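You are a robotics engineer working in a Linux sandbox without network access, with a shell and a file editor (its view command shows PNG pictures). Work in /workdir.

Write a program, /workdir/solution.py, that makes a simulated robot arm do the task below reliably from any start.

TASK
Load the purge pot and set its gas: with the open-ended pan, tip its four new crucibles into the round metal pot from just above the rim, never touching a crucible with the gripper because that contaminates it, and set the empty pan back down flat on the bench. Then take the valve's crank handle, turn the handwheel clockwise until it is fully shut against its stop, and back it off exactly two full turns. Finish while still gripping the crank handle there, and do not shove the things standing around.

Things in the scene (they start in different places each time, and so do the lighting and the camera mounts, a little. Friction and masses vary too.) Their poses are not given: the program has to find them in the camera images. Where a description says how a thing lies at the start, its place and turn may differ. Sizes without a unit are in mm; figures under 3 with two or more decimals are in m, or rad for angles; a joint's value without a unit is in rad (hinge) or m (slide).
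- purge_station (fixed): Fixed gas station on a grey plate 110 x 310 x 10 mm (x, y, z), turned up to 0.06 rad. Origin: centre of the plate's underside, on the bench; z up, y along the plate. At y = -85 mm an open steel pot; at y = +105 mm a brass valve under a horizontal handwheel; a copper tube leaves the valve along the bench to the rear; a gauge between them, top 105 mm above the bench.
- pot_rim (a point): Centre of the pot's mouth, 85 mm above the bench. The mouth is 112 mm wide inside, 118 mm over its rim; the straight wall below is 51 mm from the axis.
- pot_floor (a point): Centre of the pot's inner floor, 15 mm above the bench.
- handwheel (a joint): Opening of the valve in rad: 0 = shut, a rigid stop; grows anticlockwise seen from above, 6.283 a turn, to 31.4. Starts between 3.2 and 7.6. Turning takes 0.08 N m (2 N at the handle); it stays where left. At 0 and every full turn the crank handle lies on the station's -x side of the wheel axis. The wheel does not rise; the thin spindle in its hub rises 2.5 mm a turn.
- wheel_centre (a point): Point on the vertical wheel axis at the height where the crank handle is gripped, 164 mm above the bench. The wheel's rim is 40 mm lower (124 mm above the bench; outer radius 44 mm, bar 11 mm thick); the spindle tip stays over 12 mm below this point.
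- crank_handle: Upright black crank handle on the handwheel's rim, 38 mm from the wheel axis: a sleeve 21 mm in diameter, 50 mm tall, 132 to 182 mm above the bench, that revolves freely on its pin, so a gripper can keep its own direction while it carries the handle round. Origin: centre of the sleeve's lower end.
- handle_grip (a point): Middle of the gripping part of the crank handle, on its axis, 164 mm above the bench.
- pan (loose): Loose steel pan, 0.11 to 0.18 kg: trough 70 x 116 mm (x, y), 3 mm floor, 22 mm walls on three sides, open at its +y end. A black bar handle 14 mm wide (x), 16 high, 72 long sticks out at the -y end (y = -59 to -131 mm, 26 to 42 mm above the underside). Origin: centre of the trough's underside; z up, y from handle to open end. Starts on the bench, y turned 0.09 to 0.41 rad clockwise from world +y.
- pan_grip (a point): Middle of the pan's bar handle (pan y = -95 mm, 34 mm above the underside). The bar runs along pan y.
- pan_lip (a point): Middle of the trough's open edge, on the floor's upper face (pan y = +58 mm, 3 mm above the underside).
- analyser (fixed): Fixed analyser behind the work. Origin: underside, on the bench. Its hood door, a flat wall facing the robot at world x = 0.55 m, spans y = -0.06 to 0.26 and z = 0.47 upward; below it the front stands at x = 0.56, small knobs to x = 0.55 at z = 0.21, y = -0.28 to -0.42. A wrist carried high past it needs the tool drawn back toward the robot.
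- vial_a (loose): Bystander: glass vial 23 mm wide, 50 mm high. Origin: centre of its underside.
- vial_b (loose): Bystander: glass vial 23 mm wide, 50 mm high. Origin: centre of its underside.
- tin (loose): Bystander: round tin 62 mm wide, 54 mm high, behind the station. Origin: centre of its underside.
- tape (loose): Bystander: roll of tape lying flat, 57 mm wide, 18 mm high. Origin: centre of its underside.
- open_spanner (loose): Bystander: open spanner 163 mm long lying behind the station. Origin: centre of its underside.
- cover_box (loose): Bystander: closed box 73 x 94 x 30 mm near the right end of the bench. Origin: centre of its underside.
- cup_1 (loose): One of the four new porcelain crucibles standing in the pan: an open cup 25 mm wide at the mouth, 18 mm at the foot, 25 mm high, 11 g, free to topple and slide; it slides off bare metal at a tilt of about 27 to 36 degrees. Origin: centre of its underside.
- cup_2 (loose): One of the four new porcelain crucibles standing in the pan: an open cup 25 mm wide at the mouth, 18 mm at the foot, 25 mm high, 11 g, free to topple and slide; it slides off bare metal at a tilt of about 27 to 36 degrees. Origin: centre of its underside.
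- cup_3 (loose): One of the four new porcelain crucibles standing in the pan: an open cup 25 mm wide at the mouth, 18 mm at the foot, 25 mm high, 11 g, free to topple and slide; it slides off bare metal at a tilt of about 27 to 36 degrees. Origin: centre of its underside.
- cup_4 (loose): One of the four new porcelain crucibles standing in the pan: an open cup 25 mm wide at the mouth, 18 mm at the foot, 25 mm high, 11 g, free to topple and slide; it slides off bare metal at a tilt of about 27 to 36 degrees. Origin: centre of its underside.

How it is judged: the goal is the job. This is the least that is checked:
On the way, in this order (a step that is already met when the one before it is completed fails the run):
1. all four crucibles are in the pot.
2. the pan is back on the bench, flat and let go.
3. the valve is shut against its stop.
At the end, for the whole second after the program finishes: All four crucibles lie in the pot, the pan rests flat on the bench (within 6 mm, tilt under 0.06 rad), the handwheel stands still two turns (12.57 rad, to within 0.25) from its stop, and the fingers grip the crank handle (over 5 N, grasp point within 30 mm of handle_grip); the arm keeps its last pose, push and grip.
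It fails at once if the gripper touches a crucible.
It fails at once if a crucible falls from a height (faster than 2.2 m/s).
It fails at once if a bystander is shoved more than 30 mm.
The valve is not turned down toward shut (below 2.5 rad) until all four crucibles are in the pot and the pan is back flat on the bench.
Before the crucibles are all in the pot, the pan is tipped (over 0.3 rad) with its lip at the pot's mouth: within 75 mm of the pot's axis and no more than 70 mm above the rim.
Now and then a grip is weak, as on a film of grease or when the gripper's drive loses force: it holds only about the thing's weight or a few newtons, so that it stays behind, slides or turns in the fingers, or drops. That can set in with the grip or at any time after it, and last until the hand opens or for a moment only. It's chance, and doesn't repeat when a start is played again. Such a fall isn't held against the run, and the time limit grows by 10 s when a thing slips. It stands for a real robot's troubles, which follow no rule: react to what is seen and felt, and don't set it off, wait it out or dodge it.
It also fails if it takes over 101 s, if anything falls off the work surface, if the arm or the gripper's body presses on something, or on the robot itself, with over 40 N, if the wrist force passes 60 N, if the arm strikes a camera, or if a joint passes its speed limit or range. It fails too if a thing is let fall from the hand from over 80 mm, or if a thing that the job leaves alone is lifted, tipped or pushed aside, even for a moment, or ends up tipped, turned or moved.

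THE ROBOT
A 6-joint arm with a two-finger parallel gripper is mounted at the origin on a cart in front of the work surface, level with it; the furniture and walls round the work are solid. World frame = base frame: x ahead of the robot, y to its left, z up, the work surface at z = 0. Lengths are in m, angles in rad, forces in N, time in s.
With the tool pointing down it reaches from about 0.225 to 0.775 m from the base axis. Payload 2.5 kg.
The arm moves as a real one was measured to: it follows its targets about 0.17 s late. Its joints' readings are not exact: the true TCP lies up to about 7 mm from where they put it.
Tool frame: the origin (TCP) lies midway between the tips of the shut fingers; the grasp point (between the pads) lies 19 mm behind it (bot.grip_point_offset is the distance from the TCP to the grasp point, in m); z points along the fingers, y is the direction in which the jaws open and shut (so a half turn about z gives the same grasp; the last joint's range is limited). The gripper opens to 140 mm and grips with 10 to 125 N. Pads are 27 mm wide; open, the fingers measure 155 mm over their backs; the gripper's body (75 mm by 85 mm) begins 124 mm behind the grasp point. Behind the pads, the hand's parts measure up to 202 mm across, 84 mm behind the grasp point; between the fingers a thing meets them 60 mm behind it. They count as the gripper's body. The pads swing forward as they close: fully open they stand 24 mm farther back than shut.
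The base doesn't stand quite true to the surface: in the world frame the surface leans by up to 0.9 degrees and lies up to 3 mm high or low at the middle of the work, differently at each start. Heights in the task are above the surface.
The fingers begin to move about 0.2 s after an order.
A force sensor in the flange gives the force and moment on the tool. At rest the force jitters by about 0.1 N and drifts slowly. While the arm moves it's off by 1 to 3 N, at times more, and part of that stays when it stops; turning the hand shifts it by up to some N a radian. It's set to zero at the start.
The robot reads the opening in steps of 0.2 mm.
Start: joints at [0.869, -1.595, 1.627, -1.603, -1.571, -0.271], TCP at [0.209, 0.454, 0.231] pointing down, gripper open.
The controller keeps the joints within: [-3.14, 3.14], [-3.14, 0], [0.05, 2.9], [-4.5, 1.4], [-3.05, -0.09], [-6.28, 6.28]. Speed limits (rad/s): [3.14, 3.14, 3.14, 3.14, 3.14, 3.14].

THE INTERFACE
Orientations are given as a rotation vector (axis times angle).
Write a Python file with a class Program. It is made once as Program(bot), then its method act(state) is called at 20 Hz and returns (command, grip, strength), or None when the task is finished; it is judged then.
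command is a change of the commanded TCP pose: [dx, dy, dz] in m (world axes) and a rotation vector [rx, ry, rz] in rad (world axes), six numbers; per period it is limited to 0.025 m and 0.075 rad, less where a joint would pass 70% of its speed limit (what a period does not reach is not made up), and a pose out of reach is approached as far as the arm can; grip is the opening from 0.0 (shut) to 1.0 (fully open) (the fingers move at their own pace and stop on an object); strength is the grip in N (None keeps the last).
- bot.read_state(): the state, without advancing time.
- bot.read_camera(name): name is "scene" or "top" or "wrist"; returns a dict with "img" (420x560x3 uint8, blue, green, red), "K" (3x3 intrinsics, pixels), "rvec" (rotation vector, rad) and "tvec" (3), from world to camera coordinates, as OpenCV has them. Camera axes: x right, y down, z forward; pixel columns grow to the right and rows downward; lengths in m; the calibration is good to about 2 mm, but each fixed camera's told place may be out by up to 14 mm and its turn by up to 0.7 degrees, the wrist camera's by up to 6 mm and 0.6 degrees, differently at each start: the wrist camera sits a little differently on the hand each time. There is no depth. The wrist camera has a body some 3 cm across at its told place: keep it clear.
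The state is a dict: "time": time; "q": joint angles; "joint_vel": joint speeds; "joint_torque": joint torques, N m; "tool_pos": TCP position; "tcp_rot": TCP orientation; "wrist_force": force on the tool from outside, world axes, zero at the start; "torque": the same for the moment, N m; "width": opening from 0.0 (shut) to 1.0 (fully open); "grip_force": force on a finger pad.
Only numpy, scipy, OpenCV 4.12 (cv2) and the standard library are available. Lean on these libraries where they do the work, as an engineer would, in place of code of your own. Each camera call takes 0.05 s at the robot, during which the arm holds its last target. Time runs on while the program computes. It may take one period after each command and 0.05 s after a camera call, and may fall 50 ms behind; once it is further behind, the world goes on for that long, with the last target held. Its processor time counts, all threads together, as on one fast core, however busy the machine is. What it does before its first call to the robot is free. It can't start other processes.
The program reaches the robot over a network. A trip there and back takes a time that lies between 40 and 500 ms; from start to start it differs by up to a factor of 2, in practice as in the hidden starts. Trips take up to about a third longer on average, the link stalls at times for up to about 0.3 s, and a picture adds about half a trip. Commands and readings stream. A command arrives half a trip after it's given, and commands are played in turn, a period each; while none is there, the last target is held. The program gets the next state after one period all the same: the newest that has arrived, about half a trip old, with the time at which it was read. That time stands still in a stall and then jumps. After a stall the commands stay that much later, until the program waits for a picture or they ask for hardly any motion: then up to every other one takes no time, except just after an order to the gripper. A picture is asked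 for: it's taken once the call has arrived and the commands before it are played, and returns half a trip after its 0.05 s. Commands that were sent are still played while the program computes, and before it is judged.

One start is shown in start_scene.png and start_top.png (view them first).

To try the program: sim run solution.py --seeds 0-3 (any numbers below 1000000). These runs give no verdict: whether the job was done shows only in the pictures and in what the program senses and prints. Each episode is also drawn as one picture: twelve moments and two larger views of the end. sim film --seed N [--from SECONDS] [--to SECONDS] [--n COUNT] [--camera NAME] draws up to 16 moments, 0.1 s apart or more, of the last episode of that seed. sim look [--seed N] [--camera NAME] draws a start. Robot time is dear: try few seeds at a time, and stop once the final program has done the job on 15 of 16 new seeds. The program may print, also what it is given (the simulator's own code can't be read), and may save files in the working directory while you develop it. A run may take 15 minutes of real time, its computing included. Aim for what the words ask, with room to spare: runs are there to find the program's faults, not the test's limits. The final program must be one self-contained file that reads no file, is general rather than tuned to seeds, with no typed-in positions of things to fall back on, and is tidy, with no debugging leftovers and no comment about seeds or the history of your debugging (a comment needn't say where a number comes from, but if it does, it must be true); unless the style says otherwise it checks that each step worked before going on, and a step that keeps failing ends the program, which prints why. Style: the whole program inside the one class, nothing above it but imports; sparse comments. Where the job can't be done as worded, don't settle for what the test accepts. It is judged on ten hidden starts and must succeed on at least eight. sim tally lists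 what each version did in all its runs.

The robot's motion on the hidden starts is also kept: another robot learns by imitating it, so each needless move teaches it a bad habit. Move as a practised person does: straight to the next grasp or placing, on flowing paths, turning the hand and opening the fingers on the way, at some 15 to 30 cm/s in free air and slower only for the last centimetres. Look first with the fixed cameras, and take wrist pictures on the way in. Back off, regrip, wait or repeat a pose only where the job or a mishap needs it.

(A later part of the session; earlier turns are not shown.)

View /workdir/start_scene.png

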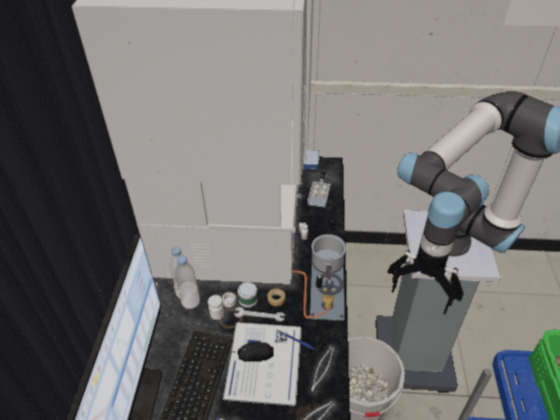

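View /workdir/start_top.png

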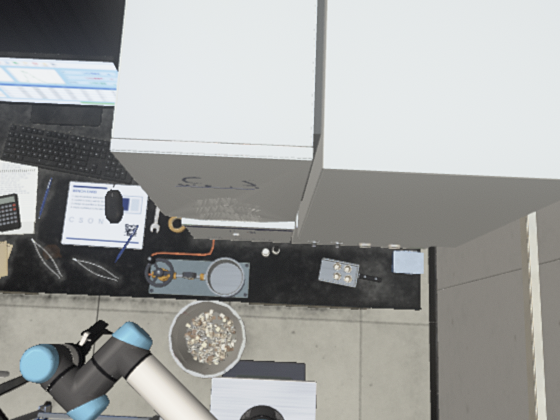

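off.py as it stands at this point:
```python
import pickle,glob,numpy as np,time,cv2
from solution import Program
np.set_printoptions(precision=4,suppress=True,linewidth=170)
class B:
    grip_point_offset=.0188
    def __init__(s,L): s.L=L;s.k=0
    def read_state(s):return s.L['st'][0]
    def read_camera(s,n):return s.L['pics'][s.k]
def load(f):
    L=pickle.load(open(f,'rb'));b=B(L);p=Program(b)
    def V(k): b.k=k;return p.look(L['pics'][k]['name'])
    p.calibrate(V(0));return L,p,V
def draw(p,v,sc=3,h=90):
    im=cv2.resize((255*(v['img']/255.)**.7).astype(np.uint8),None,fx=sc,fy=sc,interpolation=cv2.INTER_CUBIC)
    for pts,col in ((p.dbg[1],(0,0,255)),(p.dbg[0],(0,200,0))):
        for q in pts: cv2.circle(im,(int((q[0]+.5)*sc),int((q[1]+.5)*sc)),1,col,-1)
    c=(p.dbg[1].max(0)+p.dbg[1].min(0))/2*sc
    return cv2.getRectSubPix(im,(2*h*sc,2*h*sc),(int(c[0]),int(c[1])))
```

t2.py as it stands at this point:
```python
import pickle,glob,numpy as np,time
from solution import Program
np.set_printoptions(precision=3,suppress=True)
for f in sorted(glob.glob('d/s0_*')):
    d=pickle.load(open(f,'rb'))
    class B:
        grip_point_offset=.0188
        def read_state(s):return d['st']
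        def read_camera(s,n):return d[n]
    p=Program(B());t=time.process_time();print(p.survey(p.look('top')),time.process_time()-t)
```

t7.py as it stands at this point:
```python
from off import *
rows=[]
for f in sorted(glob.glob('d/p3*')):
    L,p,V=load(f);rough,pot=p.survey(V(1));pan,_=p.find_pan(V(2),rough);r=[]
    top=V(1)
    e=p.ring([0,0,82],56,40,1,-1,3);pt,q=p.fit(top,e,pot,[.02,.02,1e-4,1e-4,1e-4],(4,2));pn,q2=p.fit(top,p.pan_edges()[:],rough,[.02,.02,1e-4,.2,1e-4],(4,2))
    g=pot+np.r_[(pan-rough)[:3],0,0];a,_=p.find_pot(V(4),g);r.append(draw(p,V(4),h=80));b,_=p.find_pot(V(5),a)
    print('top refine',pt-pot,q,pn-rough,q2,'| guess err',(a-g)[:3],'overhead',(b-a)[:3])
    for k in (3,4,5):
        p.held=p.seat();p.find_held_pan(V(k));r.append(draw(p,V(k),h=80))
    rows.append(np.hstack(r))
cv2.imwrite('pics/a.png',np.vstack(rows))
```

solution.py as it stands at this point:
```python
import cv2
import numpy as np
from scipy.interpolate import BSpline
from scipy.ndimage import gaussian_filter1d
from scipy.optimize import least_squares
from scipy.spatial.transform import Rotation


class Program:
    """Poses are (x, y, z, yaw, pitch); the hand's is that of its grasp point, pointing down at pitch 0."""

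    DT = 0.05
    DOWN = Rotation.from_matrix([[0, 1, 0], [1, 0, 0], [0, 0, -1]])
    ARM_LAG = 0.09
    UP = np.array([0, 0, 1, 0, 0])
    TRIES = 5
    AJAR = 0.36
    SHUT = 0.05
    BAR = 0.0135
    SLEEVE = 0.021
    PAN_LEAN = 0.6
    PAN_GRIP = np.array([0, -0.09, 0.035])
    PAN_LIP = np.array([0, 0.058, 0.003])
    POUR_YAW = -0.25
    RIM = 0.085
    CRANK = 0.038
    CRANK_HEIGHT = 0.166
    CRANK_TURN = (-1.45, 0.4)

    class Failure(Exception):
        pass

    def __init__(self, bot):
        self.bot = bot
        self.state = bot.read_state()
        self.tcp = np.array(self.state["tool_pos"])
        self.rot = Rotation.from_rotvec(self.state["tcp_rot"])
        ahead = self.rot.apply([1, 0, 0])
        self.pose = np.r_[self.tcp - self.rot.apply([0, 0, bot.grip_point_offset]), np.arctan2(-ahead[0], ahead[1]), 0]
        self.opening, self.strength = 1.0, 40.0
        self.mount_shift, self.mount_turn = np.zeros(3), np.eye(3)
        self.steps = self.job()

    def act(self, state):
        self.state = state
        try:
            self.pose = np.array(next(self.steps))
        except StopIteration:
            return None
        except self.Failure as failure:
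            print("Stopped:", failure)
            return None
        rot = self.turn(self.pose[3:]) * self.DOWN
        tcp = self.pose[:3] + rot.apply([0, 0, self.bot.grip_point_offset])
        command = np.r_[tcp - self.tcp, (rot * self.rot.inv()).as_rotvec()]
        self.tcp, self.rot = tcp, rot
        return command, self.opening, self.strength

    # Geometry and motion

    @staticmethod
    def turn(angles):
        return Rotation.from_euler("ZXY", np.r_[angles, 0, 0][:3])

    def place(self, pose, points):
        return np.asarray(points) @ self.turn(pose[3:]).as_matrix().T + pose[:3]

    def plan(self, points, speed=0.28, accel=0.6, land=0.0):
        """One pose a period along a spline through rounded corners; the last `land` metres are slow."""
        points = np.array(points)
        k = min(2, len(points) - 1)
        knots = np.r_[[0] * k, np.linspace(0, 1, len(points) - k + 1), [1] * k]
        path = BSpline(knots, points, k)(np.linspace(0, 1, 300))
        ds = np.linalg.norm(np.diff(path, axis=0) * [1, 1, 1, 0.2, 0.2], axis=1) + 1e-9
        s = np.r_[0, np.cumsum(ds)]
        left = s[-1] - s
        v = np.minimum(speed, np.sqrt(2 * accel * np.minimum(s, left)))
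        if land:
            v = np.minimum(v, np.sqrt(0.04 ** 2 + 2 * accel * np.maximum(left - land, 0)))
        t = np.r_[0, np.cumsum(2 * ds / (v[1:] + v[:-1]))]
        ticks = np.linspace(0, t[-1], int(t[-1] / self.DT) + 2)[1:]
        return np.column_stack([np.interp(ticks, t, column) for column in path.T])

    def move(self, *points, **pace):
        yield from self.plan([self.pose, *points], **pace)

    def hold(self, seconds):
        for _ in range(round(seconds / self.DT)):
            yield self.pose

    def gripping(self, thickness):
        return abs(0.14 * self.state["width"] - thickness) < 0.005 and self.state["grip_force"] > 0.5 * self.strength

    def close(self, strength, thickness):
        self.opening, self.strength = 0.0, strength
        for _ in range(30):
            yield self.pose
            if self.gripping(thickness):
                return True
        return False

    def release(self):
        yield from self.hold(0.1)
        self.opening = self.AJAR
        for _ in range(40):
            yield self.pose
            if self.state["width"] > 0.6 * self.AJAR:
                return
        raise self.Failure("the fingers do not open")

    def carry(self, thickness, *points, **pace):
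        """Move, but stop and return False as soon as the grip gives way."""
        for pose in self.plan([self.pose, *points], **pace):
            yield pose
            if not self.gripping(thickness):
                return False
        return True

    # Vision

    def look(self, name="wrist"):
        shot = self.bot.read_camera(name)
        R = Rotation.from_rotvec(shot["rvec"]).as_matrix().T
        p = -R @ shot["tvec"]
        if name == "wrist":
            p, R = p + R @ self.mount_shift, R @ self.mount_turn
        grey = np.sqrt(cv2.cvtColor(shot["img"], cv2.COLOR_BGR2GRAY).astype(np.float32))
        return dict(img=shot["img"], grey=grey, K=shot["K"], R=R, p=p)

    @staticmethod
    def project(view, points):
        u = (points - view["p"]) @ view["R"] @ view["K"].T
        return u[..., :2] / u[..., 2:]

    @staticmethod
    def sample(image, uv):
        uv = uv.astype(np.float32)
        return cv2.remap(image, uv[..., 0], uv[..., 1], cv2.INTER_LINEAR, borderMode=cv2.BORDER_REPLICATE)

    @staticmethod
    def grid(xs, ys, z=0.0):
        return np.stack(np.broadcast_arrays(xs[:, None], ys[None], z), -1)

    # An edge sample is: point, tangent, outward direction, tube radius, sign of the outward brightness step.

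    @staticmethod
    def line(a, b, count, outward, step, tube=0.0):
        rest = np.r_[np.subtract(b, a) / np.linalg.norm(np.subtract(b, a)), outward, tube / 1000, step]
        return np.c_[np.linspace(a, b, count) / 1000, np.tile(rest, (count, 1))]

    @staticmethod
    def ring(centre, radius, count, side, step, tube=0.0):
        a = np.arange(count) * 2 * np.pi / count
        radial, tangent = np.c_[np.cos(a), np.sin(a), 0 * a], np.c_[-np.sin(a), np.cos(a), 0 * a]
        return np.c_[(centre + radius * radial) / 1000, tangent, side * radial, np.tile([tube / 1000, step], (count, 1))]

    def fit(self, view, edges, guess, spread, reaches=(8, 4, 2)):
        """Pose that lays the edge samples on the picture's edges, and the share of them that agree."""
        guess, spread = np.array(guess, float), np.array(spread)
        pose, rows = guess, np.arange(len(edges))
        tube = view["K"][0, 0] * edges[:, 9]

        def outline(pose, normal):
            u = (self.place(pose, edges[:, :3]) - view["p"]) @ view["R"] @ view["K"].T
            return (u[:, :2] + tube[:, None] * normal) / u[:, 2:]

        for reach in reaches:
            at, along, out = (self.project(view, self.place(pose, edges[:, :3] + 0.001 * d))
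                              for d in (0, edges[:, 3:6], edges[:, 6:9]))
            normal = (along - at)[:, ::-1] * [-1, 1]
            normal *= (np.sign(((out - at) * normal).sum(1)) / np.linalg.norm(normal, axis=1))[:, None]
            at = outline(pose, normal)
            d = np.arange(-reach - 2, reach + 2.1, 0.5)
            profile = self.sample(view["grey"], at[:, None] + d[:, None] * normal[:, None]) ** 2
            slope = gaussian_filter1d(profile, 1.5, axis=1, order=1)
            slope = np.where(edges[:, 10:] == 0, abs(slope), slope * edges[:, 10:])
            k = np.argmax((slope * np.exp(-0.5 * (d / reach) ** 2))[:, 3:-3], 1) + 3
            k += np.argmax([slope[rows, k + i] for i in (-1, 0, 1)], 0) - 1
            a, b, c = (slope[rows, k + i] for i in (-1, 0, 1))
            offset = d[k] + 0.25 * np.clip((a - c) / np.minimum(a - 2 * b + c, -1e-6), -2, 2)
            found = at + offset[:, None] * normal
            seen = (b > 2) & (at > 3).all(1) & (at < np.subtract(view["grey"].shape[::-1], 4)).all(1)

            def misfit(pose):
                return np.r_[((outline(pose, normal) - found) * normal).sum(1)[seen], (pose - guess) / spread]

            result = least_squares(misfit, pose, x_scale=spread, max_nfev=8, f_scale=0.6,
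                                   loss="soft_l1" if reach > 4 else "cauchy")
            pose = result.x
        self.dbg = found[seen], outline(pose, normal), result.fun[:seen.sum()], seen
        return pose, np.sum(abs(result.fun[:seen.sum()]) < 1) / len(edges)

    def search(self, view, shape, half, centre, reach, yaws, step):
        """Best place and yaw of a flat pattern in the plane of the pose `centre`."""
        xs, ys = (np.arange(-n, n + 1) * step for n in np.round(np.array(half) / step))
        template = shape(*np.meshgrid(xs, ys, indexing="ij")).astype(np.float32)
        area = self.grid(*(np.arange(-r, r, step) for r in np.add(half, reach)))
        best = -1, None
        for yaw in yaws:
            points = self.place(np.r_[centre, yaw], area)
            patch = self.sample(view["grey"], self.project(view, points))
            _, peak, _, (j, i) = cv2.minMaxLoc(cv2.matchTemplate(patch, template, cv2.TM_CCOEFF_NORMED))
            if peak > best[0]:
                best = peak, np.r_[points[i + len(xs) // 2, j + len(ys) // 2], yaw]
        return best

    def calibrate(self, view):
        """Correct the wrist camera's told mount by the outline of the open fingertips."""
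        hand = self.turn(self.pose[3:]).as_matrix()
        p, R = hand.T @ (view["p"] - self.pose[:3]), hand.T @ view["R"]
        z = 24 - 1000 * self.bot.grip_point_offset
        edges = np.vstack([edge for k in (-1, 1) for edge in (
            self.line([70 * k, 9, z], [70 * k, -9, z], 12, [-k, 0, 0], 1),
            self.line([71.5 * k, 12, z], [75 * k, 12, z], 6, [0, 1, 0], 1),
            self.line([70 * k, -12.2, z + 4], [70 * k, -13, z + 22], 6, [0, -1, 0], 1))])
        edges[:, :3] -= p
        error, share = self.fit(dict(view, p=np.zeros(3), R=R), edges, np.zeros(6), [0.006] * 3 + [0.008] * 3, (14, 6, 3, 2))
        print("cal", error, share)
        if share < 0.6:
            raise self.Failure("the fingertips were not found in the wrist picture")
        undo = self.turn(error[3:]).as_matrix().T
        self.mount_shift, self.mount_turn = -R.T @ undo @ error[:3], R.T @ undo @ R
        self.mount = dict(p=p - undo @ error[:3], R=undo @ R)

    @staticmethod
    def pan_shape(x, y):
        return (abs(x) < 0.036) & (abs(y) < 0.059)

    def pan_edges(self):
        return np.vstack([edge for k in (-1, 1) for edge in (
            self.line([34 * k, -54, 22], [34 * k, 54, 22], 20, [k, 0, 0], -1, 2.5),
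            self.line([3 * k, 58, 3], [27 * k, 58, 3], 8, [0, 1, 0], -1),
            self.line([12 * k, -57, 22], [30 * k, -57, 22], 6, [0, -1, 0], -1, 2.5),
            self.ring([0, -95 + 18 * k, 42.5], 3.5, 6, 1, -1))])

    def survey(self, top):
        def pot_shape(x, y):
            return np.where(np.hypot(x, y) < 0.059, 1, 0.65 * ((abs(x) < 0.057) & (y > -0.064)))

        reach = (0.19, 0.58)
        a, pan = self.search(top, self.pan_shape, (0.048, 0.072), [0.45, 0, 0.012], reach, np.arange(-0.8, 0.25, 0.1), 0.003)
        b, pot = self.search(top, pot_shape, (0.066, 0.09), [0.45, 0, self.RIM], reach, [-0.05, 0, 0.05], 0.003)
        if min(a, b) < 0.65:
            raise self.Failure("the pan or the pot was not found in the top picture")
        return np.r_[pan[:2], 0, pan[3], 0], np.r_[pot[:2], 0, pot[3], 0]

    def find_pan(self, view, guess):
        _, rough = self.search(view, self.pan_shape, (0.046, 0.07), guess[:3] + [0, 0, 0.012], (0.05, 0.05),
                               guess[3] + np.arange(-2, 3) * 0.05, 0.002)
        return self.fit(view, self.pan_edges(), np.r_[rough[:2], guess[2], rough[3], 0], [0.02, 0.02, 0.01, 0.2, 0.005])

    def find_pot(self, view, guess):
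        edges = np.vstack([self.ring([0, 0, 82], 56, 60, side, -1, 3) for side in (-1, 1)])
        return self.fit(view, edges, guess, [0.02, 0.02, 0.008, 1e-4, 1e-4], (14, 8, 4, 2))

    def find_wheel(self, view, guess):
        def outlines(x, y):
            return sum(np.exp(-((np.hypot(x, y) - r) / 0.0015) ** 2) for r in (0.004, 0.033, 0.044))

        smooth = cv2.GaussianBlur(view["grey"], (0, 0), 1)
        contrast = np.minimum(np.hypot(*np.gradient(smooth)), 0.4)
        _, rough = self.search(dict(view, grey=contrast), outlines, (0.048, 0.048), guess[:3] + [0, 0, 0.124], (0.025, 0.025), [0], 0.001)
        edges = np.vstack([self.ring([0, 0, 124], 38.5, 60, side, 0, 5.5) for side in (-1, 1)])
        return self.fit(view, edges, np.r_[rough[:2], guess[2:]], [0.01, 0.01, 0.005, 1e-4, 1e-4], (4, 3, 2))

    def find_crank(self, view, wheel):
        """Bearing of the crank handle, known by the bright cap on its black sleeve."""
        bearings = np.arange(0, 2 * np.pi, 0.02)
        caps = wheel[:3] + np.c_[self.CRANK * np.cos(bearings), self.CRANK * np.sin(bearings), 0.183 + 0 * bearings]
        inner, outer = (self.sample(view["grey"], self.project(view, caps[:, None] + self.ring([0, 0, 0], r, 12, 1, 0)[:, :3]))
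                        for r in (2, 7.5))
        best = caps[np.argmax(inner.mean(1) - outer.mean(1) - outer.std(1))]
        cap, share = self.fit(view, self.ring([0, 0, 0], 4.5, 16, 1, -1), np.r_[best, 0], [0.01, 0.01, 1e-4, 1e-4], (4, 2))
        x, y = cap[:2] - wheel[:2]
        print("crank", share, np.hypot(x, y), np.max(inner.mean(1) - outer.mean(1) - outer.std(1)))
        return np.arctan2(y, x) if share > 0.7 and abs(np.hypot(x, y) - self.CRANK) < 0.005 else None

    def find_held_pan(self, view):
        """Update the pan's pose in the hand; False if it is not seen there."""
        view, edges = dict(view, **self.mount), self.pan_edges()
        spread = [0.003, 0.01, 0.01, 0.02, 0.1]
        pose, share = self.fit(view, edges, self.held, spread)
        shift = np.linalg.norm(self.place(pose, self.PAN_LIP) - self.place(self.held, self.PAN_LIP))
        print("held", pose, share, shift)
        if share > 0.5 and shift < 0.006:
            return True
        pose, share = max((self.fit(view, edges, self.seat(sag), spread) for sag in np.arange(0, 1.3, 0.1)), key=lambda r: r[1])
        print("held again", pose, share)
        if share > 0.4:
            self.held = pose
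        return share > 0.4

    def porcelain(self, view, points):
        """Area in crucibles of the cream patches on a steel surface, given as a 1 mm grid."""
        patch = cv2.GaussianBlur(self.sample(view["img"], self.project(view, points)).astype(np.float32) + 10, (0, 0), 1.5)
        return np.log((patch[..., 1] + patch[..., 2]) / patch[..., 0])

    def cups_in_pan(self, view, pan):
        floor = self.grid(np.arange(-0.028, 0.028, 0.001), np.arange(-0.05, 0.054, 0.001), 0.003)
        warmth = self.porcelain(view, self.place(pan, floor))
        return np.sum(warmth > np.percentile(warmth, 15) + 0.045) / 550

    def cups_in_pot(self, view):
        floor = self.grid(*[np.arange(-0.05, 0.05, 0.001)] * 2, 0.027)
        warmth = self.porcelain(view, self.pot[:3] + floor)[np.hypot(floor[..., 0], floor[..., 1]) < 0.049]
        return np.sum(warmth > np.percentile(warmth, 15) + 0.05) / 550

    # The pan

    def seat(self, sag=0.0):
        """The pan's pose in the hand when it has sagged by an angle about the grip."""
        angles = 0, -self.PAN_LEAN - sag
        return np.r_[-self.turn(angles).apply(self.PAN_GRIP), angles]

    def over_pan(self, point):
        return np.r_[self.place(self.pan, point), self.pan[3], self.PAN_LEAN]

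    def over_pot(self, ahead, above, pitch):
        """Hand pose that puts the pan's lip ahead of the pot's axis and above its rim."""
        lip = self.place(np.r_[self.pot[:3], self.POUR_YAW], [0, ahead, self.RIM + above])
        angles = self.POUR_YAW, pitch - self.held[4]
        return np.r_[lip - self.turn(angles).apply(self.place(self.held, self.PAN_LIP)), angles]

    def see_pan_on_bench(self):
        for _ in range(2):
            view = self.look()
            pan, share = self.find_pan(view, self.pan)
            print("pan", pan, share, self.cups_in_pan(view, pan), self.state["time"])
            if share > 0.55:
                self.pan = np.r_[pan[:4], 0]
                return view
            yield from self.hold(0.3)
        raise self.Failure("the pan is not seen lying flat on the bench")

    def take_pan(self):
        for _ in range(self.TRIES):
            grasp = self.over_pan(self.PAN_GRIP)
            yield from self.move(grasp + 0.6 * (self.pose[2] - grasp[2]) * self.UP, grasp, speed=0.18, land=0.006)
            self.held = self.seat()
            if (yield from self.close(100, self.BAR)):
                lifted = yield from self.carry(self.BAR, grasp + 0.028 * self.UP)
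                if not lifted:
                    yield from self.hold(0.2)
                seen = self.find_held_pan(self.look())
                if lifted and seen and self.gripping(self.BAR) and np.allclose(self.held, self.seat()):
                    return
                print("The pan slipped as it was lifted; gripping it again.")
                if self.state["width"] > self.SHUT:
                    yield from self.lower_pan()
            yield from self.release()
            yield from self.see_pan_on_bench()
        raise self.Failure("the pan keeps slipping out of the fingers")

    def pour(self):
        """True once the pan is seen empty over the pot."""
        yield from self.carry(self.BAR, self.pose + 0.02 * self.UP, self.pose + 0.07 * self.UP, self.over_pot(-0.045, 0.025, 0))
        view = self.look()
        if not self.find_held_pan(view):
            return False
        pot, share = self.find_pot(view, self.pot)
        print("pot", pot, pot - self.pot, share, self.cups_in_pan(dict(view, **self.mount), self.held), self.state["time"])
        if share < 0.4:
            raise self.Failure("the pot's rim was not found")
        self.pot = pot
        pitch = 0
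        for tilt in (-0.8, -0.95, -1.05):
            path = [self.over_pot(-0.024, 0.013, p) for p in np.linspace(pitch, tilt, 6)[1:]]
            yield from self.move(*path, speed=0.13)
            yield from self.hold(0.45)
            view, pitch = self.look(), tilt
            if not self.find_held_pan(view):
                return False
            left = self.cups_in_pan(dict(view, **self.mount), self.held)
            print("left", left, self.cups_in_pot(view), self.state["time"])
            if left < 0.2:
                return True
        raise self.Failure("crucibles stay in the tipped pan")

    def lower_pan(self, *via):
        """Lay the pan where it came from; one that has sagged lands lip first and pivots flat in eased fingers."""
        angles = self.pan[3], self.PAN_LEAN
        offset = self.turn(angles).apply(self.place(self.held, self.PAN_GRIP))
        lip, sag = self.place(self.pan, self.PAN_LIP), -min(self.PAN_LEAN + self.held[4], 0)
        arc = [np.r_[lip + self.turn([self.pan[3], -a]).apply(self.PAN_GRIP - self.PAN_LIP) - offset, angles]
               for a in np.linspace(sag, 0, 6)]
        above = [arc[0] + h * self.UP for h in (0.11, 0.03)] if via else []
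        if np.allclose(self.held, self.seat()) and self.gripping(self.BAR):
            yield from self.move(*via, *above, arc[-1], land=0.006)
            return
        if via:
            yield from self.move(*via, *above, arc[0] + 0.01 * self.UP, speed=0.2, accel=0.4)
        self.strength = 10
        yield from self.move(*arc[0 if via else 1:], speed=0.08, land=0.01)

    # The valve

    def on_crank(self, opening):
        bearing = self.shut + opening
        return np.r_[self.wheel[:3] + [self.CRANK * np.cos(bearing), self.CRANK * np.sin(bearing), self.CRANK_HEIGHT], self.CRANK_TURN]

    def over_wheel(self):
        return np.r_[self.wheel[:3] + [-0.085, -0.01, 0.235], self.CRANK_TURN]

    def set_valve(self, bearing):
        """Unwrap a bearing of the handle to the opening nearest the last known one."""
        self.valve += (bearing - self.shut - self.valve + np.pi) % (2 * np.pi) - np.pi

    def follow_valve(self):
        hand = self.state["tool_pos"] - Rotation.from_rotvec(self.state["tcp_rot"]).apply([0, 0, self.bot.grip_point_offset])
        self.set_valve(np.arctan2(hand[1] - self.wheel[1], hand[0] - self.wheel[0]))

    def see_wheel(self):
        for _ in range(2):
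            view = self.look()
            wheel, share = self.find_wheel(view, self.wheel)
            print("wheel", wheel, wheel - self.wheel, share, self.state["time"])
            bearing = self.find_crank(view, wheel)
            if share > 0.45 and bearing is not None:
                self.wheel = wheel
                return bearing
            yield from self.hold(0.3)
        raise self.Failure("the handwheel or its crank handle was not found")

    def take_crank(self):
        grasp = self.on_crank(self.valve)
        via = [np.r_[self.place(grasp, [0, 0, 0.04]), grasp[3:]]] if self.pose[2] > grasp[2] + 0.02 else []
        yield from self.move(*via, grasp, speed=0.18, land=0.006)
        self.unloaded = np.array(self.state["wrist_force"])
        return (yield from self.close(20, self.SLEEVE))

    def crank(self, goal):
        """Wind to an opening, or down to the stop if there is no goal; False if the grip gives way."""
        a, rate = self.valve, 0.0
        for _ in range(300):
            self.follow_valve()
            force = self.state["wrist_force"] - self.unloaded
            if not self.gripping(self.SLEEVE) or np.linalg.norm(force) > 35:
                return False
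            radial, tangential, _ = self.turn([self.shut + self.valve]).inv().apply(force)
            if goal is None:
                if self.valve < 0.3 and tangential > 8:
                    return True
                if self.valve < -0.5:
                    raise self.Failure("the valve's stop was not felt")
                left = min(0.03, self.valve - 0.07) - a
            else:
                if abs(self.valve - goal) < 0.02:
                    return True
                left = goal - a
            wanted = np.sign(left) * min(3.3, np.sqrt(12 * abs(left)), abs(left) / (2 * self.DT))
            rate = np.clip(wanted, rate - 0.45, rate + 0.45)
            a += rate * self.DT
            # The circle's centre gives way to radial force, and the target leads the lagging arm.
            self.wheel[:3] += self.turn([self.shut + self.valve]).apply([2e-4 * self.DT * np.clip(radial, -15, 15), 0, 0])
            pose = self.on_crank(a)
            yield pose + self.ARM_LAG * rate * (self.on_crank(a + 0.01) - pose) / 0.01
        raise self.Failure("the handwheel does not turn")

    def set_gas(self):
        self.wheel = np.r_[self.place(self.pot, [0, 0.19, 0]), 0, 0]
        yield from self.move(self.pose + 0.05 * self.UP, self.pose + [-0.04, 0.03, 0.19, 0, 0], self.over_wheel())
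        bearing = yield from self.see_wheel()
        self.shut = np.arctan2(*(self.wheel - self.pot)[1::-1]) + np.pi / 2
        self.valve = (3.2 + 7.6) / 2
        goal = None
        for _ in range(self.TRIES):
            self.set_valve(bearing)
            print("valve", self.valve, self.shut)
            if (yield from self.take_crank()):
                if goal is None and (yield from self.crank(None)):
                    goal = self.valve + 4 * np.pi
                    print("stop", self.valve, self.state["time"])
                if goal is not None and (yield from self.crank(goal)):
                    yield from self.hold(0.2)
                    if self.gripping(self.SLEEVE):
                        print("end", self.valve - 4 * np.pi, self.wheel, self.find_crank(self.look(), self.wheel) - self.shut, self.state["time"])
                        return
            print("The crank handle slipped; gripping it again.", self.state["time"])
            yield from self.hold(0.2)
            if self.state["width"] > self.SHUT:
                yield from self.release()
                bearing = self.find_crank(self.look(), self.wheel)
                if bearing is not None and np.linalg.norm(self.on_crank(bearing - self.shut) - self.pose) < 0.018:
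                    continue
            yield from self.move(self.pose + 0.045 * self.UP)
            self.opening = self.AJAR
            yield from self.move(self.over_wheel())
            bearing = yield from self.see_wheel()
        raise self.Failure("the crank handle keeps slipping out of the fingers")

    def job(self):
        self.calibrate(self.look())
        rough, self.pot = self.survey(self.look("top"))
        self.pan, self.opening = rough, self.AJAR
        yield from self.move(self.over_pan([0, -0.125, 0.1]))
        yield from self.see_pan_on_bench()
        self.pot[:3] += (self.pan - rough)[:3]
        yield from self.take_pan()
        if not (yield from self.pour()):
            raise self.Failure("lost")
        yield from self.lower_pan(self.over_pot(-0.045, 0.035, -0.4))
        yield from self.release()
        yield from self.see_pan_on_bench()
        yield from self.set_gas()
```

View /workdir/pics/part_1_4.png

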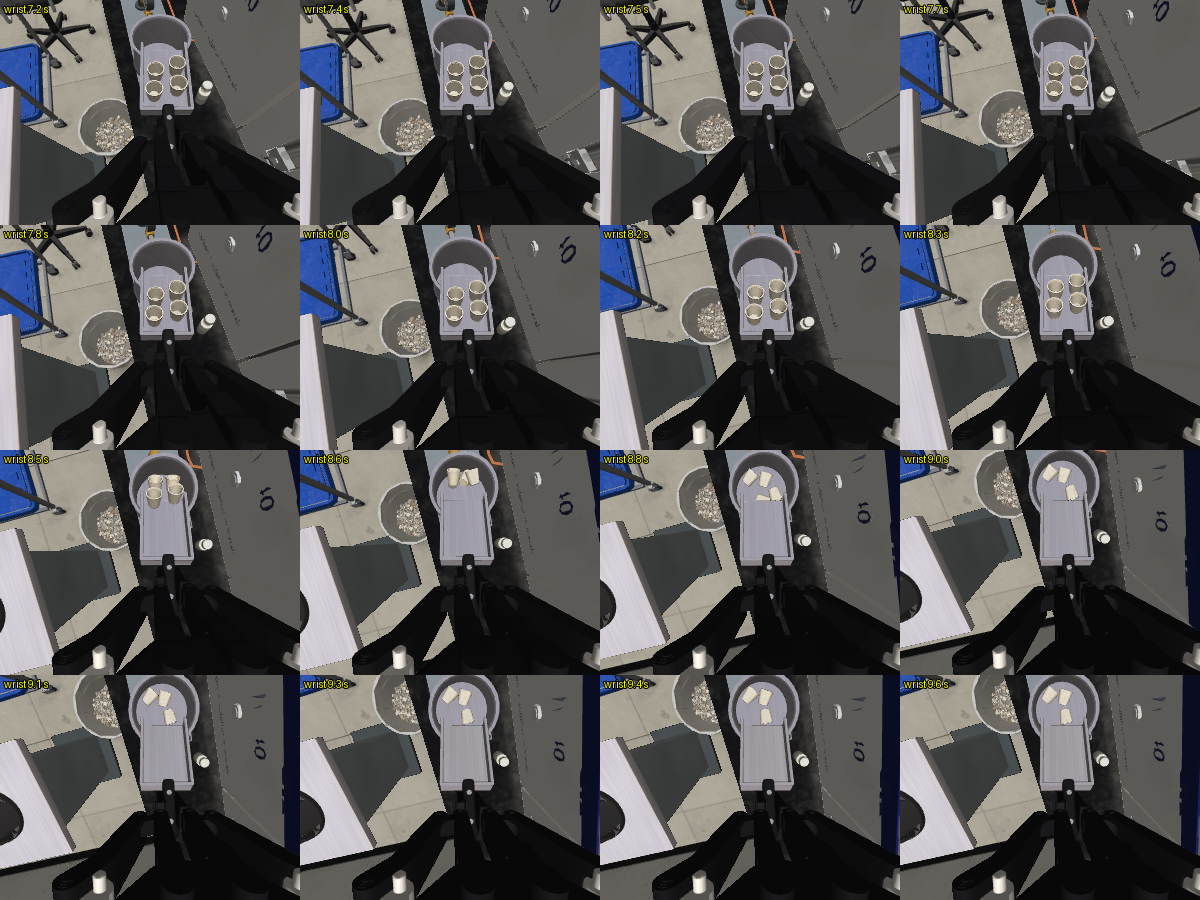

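```bash
cd /workdir; cat > t8.py <<'E'
from off import *
for f in sorted(glob.glob('d/p3*'))+['d/p2_19714153.pkl']:
    L,p,V=load(f);rough,pot=p.survey(V(1));pan,_=p.find_pan(V(2),rough);top=V(1)
    g=pot+np.r_[(pan-rough)[:3],0,0];a,_=p.find_pot(V(4 if 'p3' in f else 5),g)
    w,_=p.find_wheel(V(7 if 'p3' in f else 8),np.r_[p.place(a,[0,.19,0]),0,0]);yaw=np.arctan2(*(w-a)[1::-1])-np.pi/2
    for sh,half,z in ((lambda x,y:(abs(x)<.056)&(abs(y)<.156),(.066,.168),.01),):
        q,b=p.search(top,sh,half,[.45,0,z],(.19,.5),np.arange(-3,4)*.025,.003)
        print('R',q,p.place(b,[0,-.085,0])[:2]+(pan-rough)[:2]-a[:2],b[3]-yaw)
    def sh(x,y): return np.where(np.hypot(x,y)<.059,1,.65*((abs(x+.007)<.054)&(y>-.072)))
    q,b=p.search(top,sh,(.066,.09),[.45,0,.085],(.19,.5),np.arange(-3,4)*.025,.003);print('R  ',q,b[:2]+(pan-rough)[:2]-a[:2],b[3]-yaw)
E
python3 t8.py | grep R
```

```text
R 0.799843430519104 [ 0.0003 -0.0028] -0.0016538462082980043
R   0.8583021759986877 [ 0.0003 -0.0011] 0.023346153791701997
R 0.8213968276977539 [ 0.0033 -0.0005] 0.009032539124639347
R   0.8642994165420532 [ 0.0032 -0.0025] 0.009032539124639347
R 0.7908439040184021 [0.0023 0.003 ] 0.007463967930034607
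R   0.8734856843948364 [0.0022 0.001 ] 0.007463967930034607
R 0.8317662477493286 [-0.0013  0.0016] 0.00952860689229569
R   0.8864601850509644 [ 0.002  -0.0032] 0.00952860689229569
R 0.809140145778656 [0.0047 0.0016] -0.0018523296605462147
R   0.8937723636627197 [ 0.007  -0.0005] 0.023147670339453794
```

```bash
cd /workdir; cp solution.py v1.py; python3 - <<'E'
s=open('solution.py').read()
def sub(a,b,new):
    global s
    i=s.index(a);j=s.index(b,i) if b else len(s);s=s[:i]+new+s[j:]
s=s.replace('''"""Poses are (x, y, z, yaw, pitch); the hand's is that of its grasp point, pointing down at pitch 0."""''',
'''"""Poses are (x, y, z, yaw, pitch). The hand's is that of its grasp point, pointing down at pitch 0;
    the pan's is that of the place where its handle is gripped."""''')
s=s.replace('''    PAN_GRIP = np.array([0, -0.09, 0.035])
    PAN_LIP = np.array([0, 0.058, 0.003])
''','''    TROUGH = np.array([0, 0.09, -0.035])
    LIP = TROUGH + [0, 0.058, 0.003]
''')
s=s.replace('''        print("cal", error, share)
''','')
sub('    @staticmethod\n    def pan_shape','    def find_pot','''    def pan_edges(self):
        edges = np.vstack([edge for k in (-1, 1) for edge in (
            self.line([34 * k, -54, 22], [34 * k, 54, 22], 20, [k, 0, 0], -1, 2.5),
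            self.line([33.8 * k, 58, 22], [34.2 * k, 58, 22], 3, [0, 1, 0], -1, 2.5),
            self.line([3 * k, 58, 3], [27 * k, 58, 3], 6, [0, 1, 0], -1),
            self.line([12 * k, -58, 0], [30 * k, -58, 0], 6, [0, -1, 0], -1),
            self.ring([0, -95 + 18 * k, 42.5], 3.5, 8, 1, -1))])
        edges[:, :3] += self.TROUGH
        return edges

    def survey(self, top):
        """Rough poses of the pan and the pot, from anywhere on the strip of bench before the analyser."""
        centre, reach = [0.45, 0, 0.01], (0.19, 0.58)
        a, trough = self.search(top, self.slab(0.036, 0.059), (0.048, 0.072), centre, reach, np.arange(-0.8, 0.25, 0.1), 0.003)
        b, plate = self.search(top, self.slab(0.056, 0.156), (0.066, 0.168), centre, reach, np.arange(-3, 4) * 0.025, 0.003)
        print("survey", a, b)
        if min(a, b) < 0.6:
            raise self.Failure("the pan or the station was not found in the top picture")
        trough[2] = plate[2] = 0
        return np.r_[self.place(trough, -self.TROUGH), trough[3], 0], np.r_[self.place(plate, [0, -0.085, 0]), plate[3], 0]

    def find_pan(self, view, guess, reach=0.05, swing=0.1):
        centre = self.place(guess, self.TROUGH + [0, 0, 0.012])
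        yaws = guess[3] + np.arange(-swing, swing + 0.01, 0.05)
        _, trough = self.search(view, self.slab(0.036, 0.059), (0.046, 0.07), centre, (reach, reach), yaws, 0.002)
        rough = np.r_[self.place(trough, -self.TROUGH - [0, 0, 0.012]), trough[3], 0]
        return self.fit(view, self.pan_edges(), rough, [0.02, 0.02, 0.01, 0.2, 0.02])

''')
s=s.replace('''    def search(self''','''    @staticmethod
    def slab(half_x, half_y):
        return lambda x, y: (abs(x) < half_x) & (abs(y) < half_y)

    def search(self''')
sub('    def find_held_pan','    # The valve','''    def find_held_pan(self, view):
        """Update the pan's pose in the hand; False if it is not seen there."""
        view, edges = dict(view, **self.mount), self.pan_edges()
        spread = [0.002, 0.003, 0.003, 0.01, 0.05]
        pose, share = self.fit(view, edges, self.held, spread, (5, 3, 2))
        shift = np.linalg.norm(self.place(pose, self.LIP) - self.place(self.held, self.LIP))
        print("held", pose, share, shift)
        if share > 0.5 and shift < 0.006:
            return True
        spread = [0.003, 0.015, 0.015, 0.02, 0.1]
        pose, share = max((self.fit(view, edges, self.SEATED - [0, 0, 0, 0, sag], spread, (14, 8, 4, 2))
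                           for sag in np.arange(0, 1.3, 0.1)), key=lambda fit: fit[1])
        print("held again", pose, share)
        if share > 0.4:
            self.held = pose
        return share > 0.4

    def porcelain(self, view, points, inside=True):
        """Cream-coloured area, in crucibles, on a steel surface given as a 1 mm grid."""
        patch = cv2.GaussianBlur(self.sample(view["img"], self.project(view, points)).astype(np.float32) + 10, (0, 0), 1.5)
        warmth = np.log((patch[..., 1] + patch[..., 2]) / patch[..., 0])[inside]
        return np.sum(warmth > np.percentile(warmth, 15) + 0.045) / 600

    def cups_in_pan(self, view, pan):
        floor = self.grid(np.arange(-0.028, 0.028, 0.001), np.arange(-0.05, 0.054, 0.001), 0.003)
        return self.porcelain(view, self.place(pan, self.TROUGH + floor))

    def cups_in_pot(self, view):
        floor = self.grid(*[np.arange(-0.05, 0.05, 0.001)] * 2, 0.027)
        return self.porcelain(view, self.pot[:3] + floor, np.hypot(floor[..., 0], floor[..., 1]) < 0.049)

    # The pan

    def over_pan(self, back=0.0, above=0.0):
        return np.r_[self.place(self.pan, [0, -back, above]), self.pan[3], self.PAN_LEAN]

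    def over_pot(self, ahead, above, pitch):
        """Hand pose that puts the pan's lip ahead of the pot's axis and above its rim."""
        lip = self.place(np.r_[self.pot[:3], self.POUR_YAW], [0, ahead, self.RIM + above])
        angles = self.POUR_YAW, pitch - self.held[4]
        return np.r_[lip - self.turn(angles).apply(self.place(self.held, self.LIP)), angles]

    def seated(self):
        return self.gripping(self.BAR) and np.array_equal(self.held, self.SEATED)

    def see_pan_on_bench(self, **doubt):
        for _ in range(2):
            view = self.look()
            pan, share = self.find_pan(view, self.pan, **doubt)
            print("pan", pan, share, self.cups_in_pan(view, pan), self.state["time"])
            if share > 0.55 and abs(pan[4]) < 0.05:
                self.pan = np.r_[pan[:4], 0]
                return view
            yield from self.hold(0.3)
        raise self.Failure("the pan is not seen lying flat on the bench")

    def take_pan(self):
        for _ in range(self.TRIES):
            yield from self.move(self.over_pan(0, 0.6 * (self.pose[2] - self.pan[2])), self.over_pan(), speed=0.18, land=0.006)
            self.held = self.SEATED
            if (yield from self.close(100, self.BAR)):
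                lifted = yield from self.carry(self.over_pan(0, 0.028))
                if self.find_held_pan(self.look()) and lifted and self.seated():
                    return
                print("The pan slipped as it was lifted; gripping it again.")
                if self.state["width"] > self.SHUT:
                    yield from self.lower_pan()
            yield from self.release()
            yield from self.see_pan_on_bench()
        raise self.Failure("the pan keeps slipping out of the fingers")

    def pour(self):
        """True once the pan is seen empty over the pot."""
        yield from self.carry(self.over_pan(0, 0.048), self.over_pan(0, 0.098), self.over_pot(-0.045, 0.025, 0))
        view = self.look()
        if not self.find_held_pan(view):
            return False
        pot, share = self.find_pot(view, self.pot)
        print("pot", pot, pot - self.pot, share, self.cups_in_pan(dict(view, **self.mount), self.held), self.state["time"])
        if share < 0.4:
            raise self.Failure("the pot's rim was not found")
        self.pot = pot
        pitch = 0
        for tilt in (-0.8, -0.95, -1.05):
            path = [self.over_pot(-0.024, 0.013, p) for p in np.linspace(pitch, tilt, 6)[1:]]
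            yield from self.move(*path, speed=0.13)
            yield from self.hold(0.3)
            view, pitch = self.look(), tilt
            if not self.find_held_pan(view):
                return False
            left = self.cups_in_pan(dict(view, **self.mount), self.held)
            print("left", left, self.cups_in_pot(view), self.state["time"])
            if left < 0.2:
                return True
        raise self.Failure("crucibles stay in the tipped pan")

    def lower_pan(self, *via):
        """Lay the pan where it came from; one that has sagged lands lip first and pivots flat in eased fingers."""
        angles = self.pan[3], self.PAN_LEAN
        offset = self.turn(angles).apply(self.held[:3])
        lip, sag = self.place(self.pan, self.LIP), -min(self.PAN_LEAN + self.held[4], 0)
        arc = [np.r_[lip - self.turn([self.pan[3], -a]).apply(self.LIP) - offset, angles] for a in np.linspace(sag, 0, 6)]
        above = [arc[0] + h * self.UP for h in (0.11, 0.03)] if via else []
        if self.seated():
            yield from self.move(*via, *above, arc[-1], land=0.006)
            return
        if via:
            yield from self.move(*via, *above, arc[0] + 0.01 * self.UP, speed=0.2, accel=0.4)
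        self.strength = 10
        yield from self.move(*arc[0 if via else 1:], speed=0.08, land=0.01)

''')
s=s.replace("    TROUGH =","    SEATED = np.array([0, 0, 0, 0, -PAN_LEAN])\n    TROUGH =")
sub('    def carry','    # Vision','''    def carry(self, *points, **pace):
        """Move with the pan, but stop and return False as soon as the grip gives way."""
        for pose in self.plan([self.pose, *points], **pace):
            yield pose
            if not self.gripping(self.BAR):
                yield from self.hold(0.2)
                return False
        return True

''')
s=s.replace('self.over_pan([0, -0.125, 0.1])','self.over_pan(0.035, 0.065)').replace('self.find_crank(self.look(), self.wheel) - self.shut, ','')
open('solution.py','w').write(s)
E
cat > t7.py <<'E'
from off import *
rows=[]
for f in sorted(glob.glob('d/p3*')):
    L,p,V=load(f);rough,pot=p.survey(V(1));print(p.find_pan(V(2),rough));r=[draw(p,V(2),h=90)]
    for k in (3,4,5):
        p.held=p.SEATED;p.find_held_pan(V(k));r.append(draw(p,V(k),h=90))
    rows.append(np.hstack(r))
cv2.imwrite('pics/a.png',np.vstack(rows[1:3]))
E
python3 t7.py; python3 t2.py
```

View /workdir/pics/a.png

```text
survey 0.8922268152236938 0.801952064037323
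(array([ 0.4466, -0.318 ,  0.0256, -0.1687,  0.0036]), np.float64(0.8488372093023255))
held [ 0.0008 -0.0007 -0.0016  0.0007 -0.587 ] 0.8372093023255814 0.0009837941958348714
held [ 0.0006  0.0006 -0.0003 -0.0032 -0.6148] 0.6627906976744186 0.00230624496193171
held [ 0.0007 -0.0006 -0.0018  0.004  -0.611 ] 0.686046511627907 0.003408428250276034
survey 0.9171538949012756 0.8183746337890625
(array([ 0.4661, -0.1633,  0.0357, -0.3231, -0.0017]), np.float64(0.8604651162790697))
held [ 0.0006  0.0006 -0.0008  0.0037 -0.5999] 0.8372093023255814 0.0010381878267723417
held [ 0.0008  0.0002 -0.0018  0.0033 -0.5982] 0.6976744186046512 0.001755319251712377
held [ 0.0007  0.0009 -0.0012  0.0018 -0.6235] 0.6976744186046512 0.004081549378081364
survey 0.9119967818260193 0.7913036942481995
(array([ 0.4462, -0.2432,  0.0261, -0.024 ,  0.0231]), np.float64(0.8255813953488372))
held [ 0.0007 -0.0017 -0.0019  0.0002 -0.5788] 0.8604651162790697 0.0009919949271908286
held [ 0.0005 -0.0002 -0.0005 -0.0053 -0.6094] 0.6046511627906976 0.0022189215256986994
held [ 0.001  -0.0019 -0.0025  0.001  -0.5938] 0.6162790697674418 0.0023744280596370913
survey 0.921244204044342 0.8302680253982544
(array([ 0.4825, -0.1711,  0.0309, -0.2162,  0.0097]), np.float64(0.8604651162790697))
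held [ 0.0006 -0.0002 -0.0012  0.001  -0.5911] 0.8604651162790697 0.000985905977922207
held [ 0.0007  0.0006 -0.0007 -0.0017 -0.6088] 0.6976744186046512 0.0018423258409343212
held [ 0.001  -0.     -0.0019 -0.0018 -0.6226] 0.627906976744186 0.005094187808032277
survey 0.9215083122253418 0.8302279114723206
(array([ 0.471, -0.149,  0.035, -0.2  ,  0.   ]), array([0.45, 0.22, 0.  , 0.05, 0.  ])) 0.08788742000000005
survey 0.8921696543693542 0.8018945455551147
(array([ 0.443, -0.33 ,  0.035, -0.2  ,  0.   ]), array([0.479, 0.121, 0.   , 0.   , 0.   ])) 0.0780263000000001
survey 0.9121363759040833 0.7916831970214844
(array([ 0.458, -0.238,  0.035, -0.   ,  0.   ]), array([ 0.477,  0.132,  0.   , -0.05 ,  0.   ])) 0.07490939000000019
survey 0.885052502155304 0.8094853162765503
(array([ 0.447, -0.34 ,  0.035, -0.2  ,  0.   ]), array([ 0.46 ,  0.148,  0.   , -0.075,  0.   ])) 0.07631617999999984
survey 0.9172426462173462 0.8184404373168945
(array([ 0.454, -0.156,  0.035, -0.3  ,  0.   ]), array([ 0.465,  0.138,  0.   , -0.05 ,  0.   ])) 0.07431454999999998
survey 0.8384743332862854 0.8029168844223022
(array([ 0.457, -0.361,  0.035, -0.5  ,  0.   ]), array([ 0.454,  0.181,  0.   , -0.025,  0.   ])) 0.07654114999999995
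survey 0.905613124370575 0.7698716521263123
(array([ 0.476, -0.238,  0.035, -0.   ,  0.   ]), array([0.461, 0.073, 0.   , 0.   , 0.   ])) 0.0747916500000001
survey 0.9020309448242188 0.8247557282447815
(array([ 0.488, -0.22 ,  0.035, -0.3  ,  0.   ]), array([ 0.45 ,  0.175,  0.   , -0.025,  0.   ])) 0.0846373600000001
```

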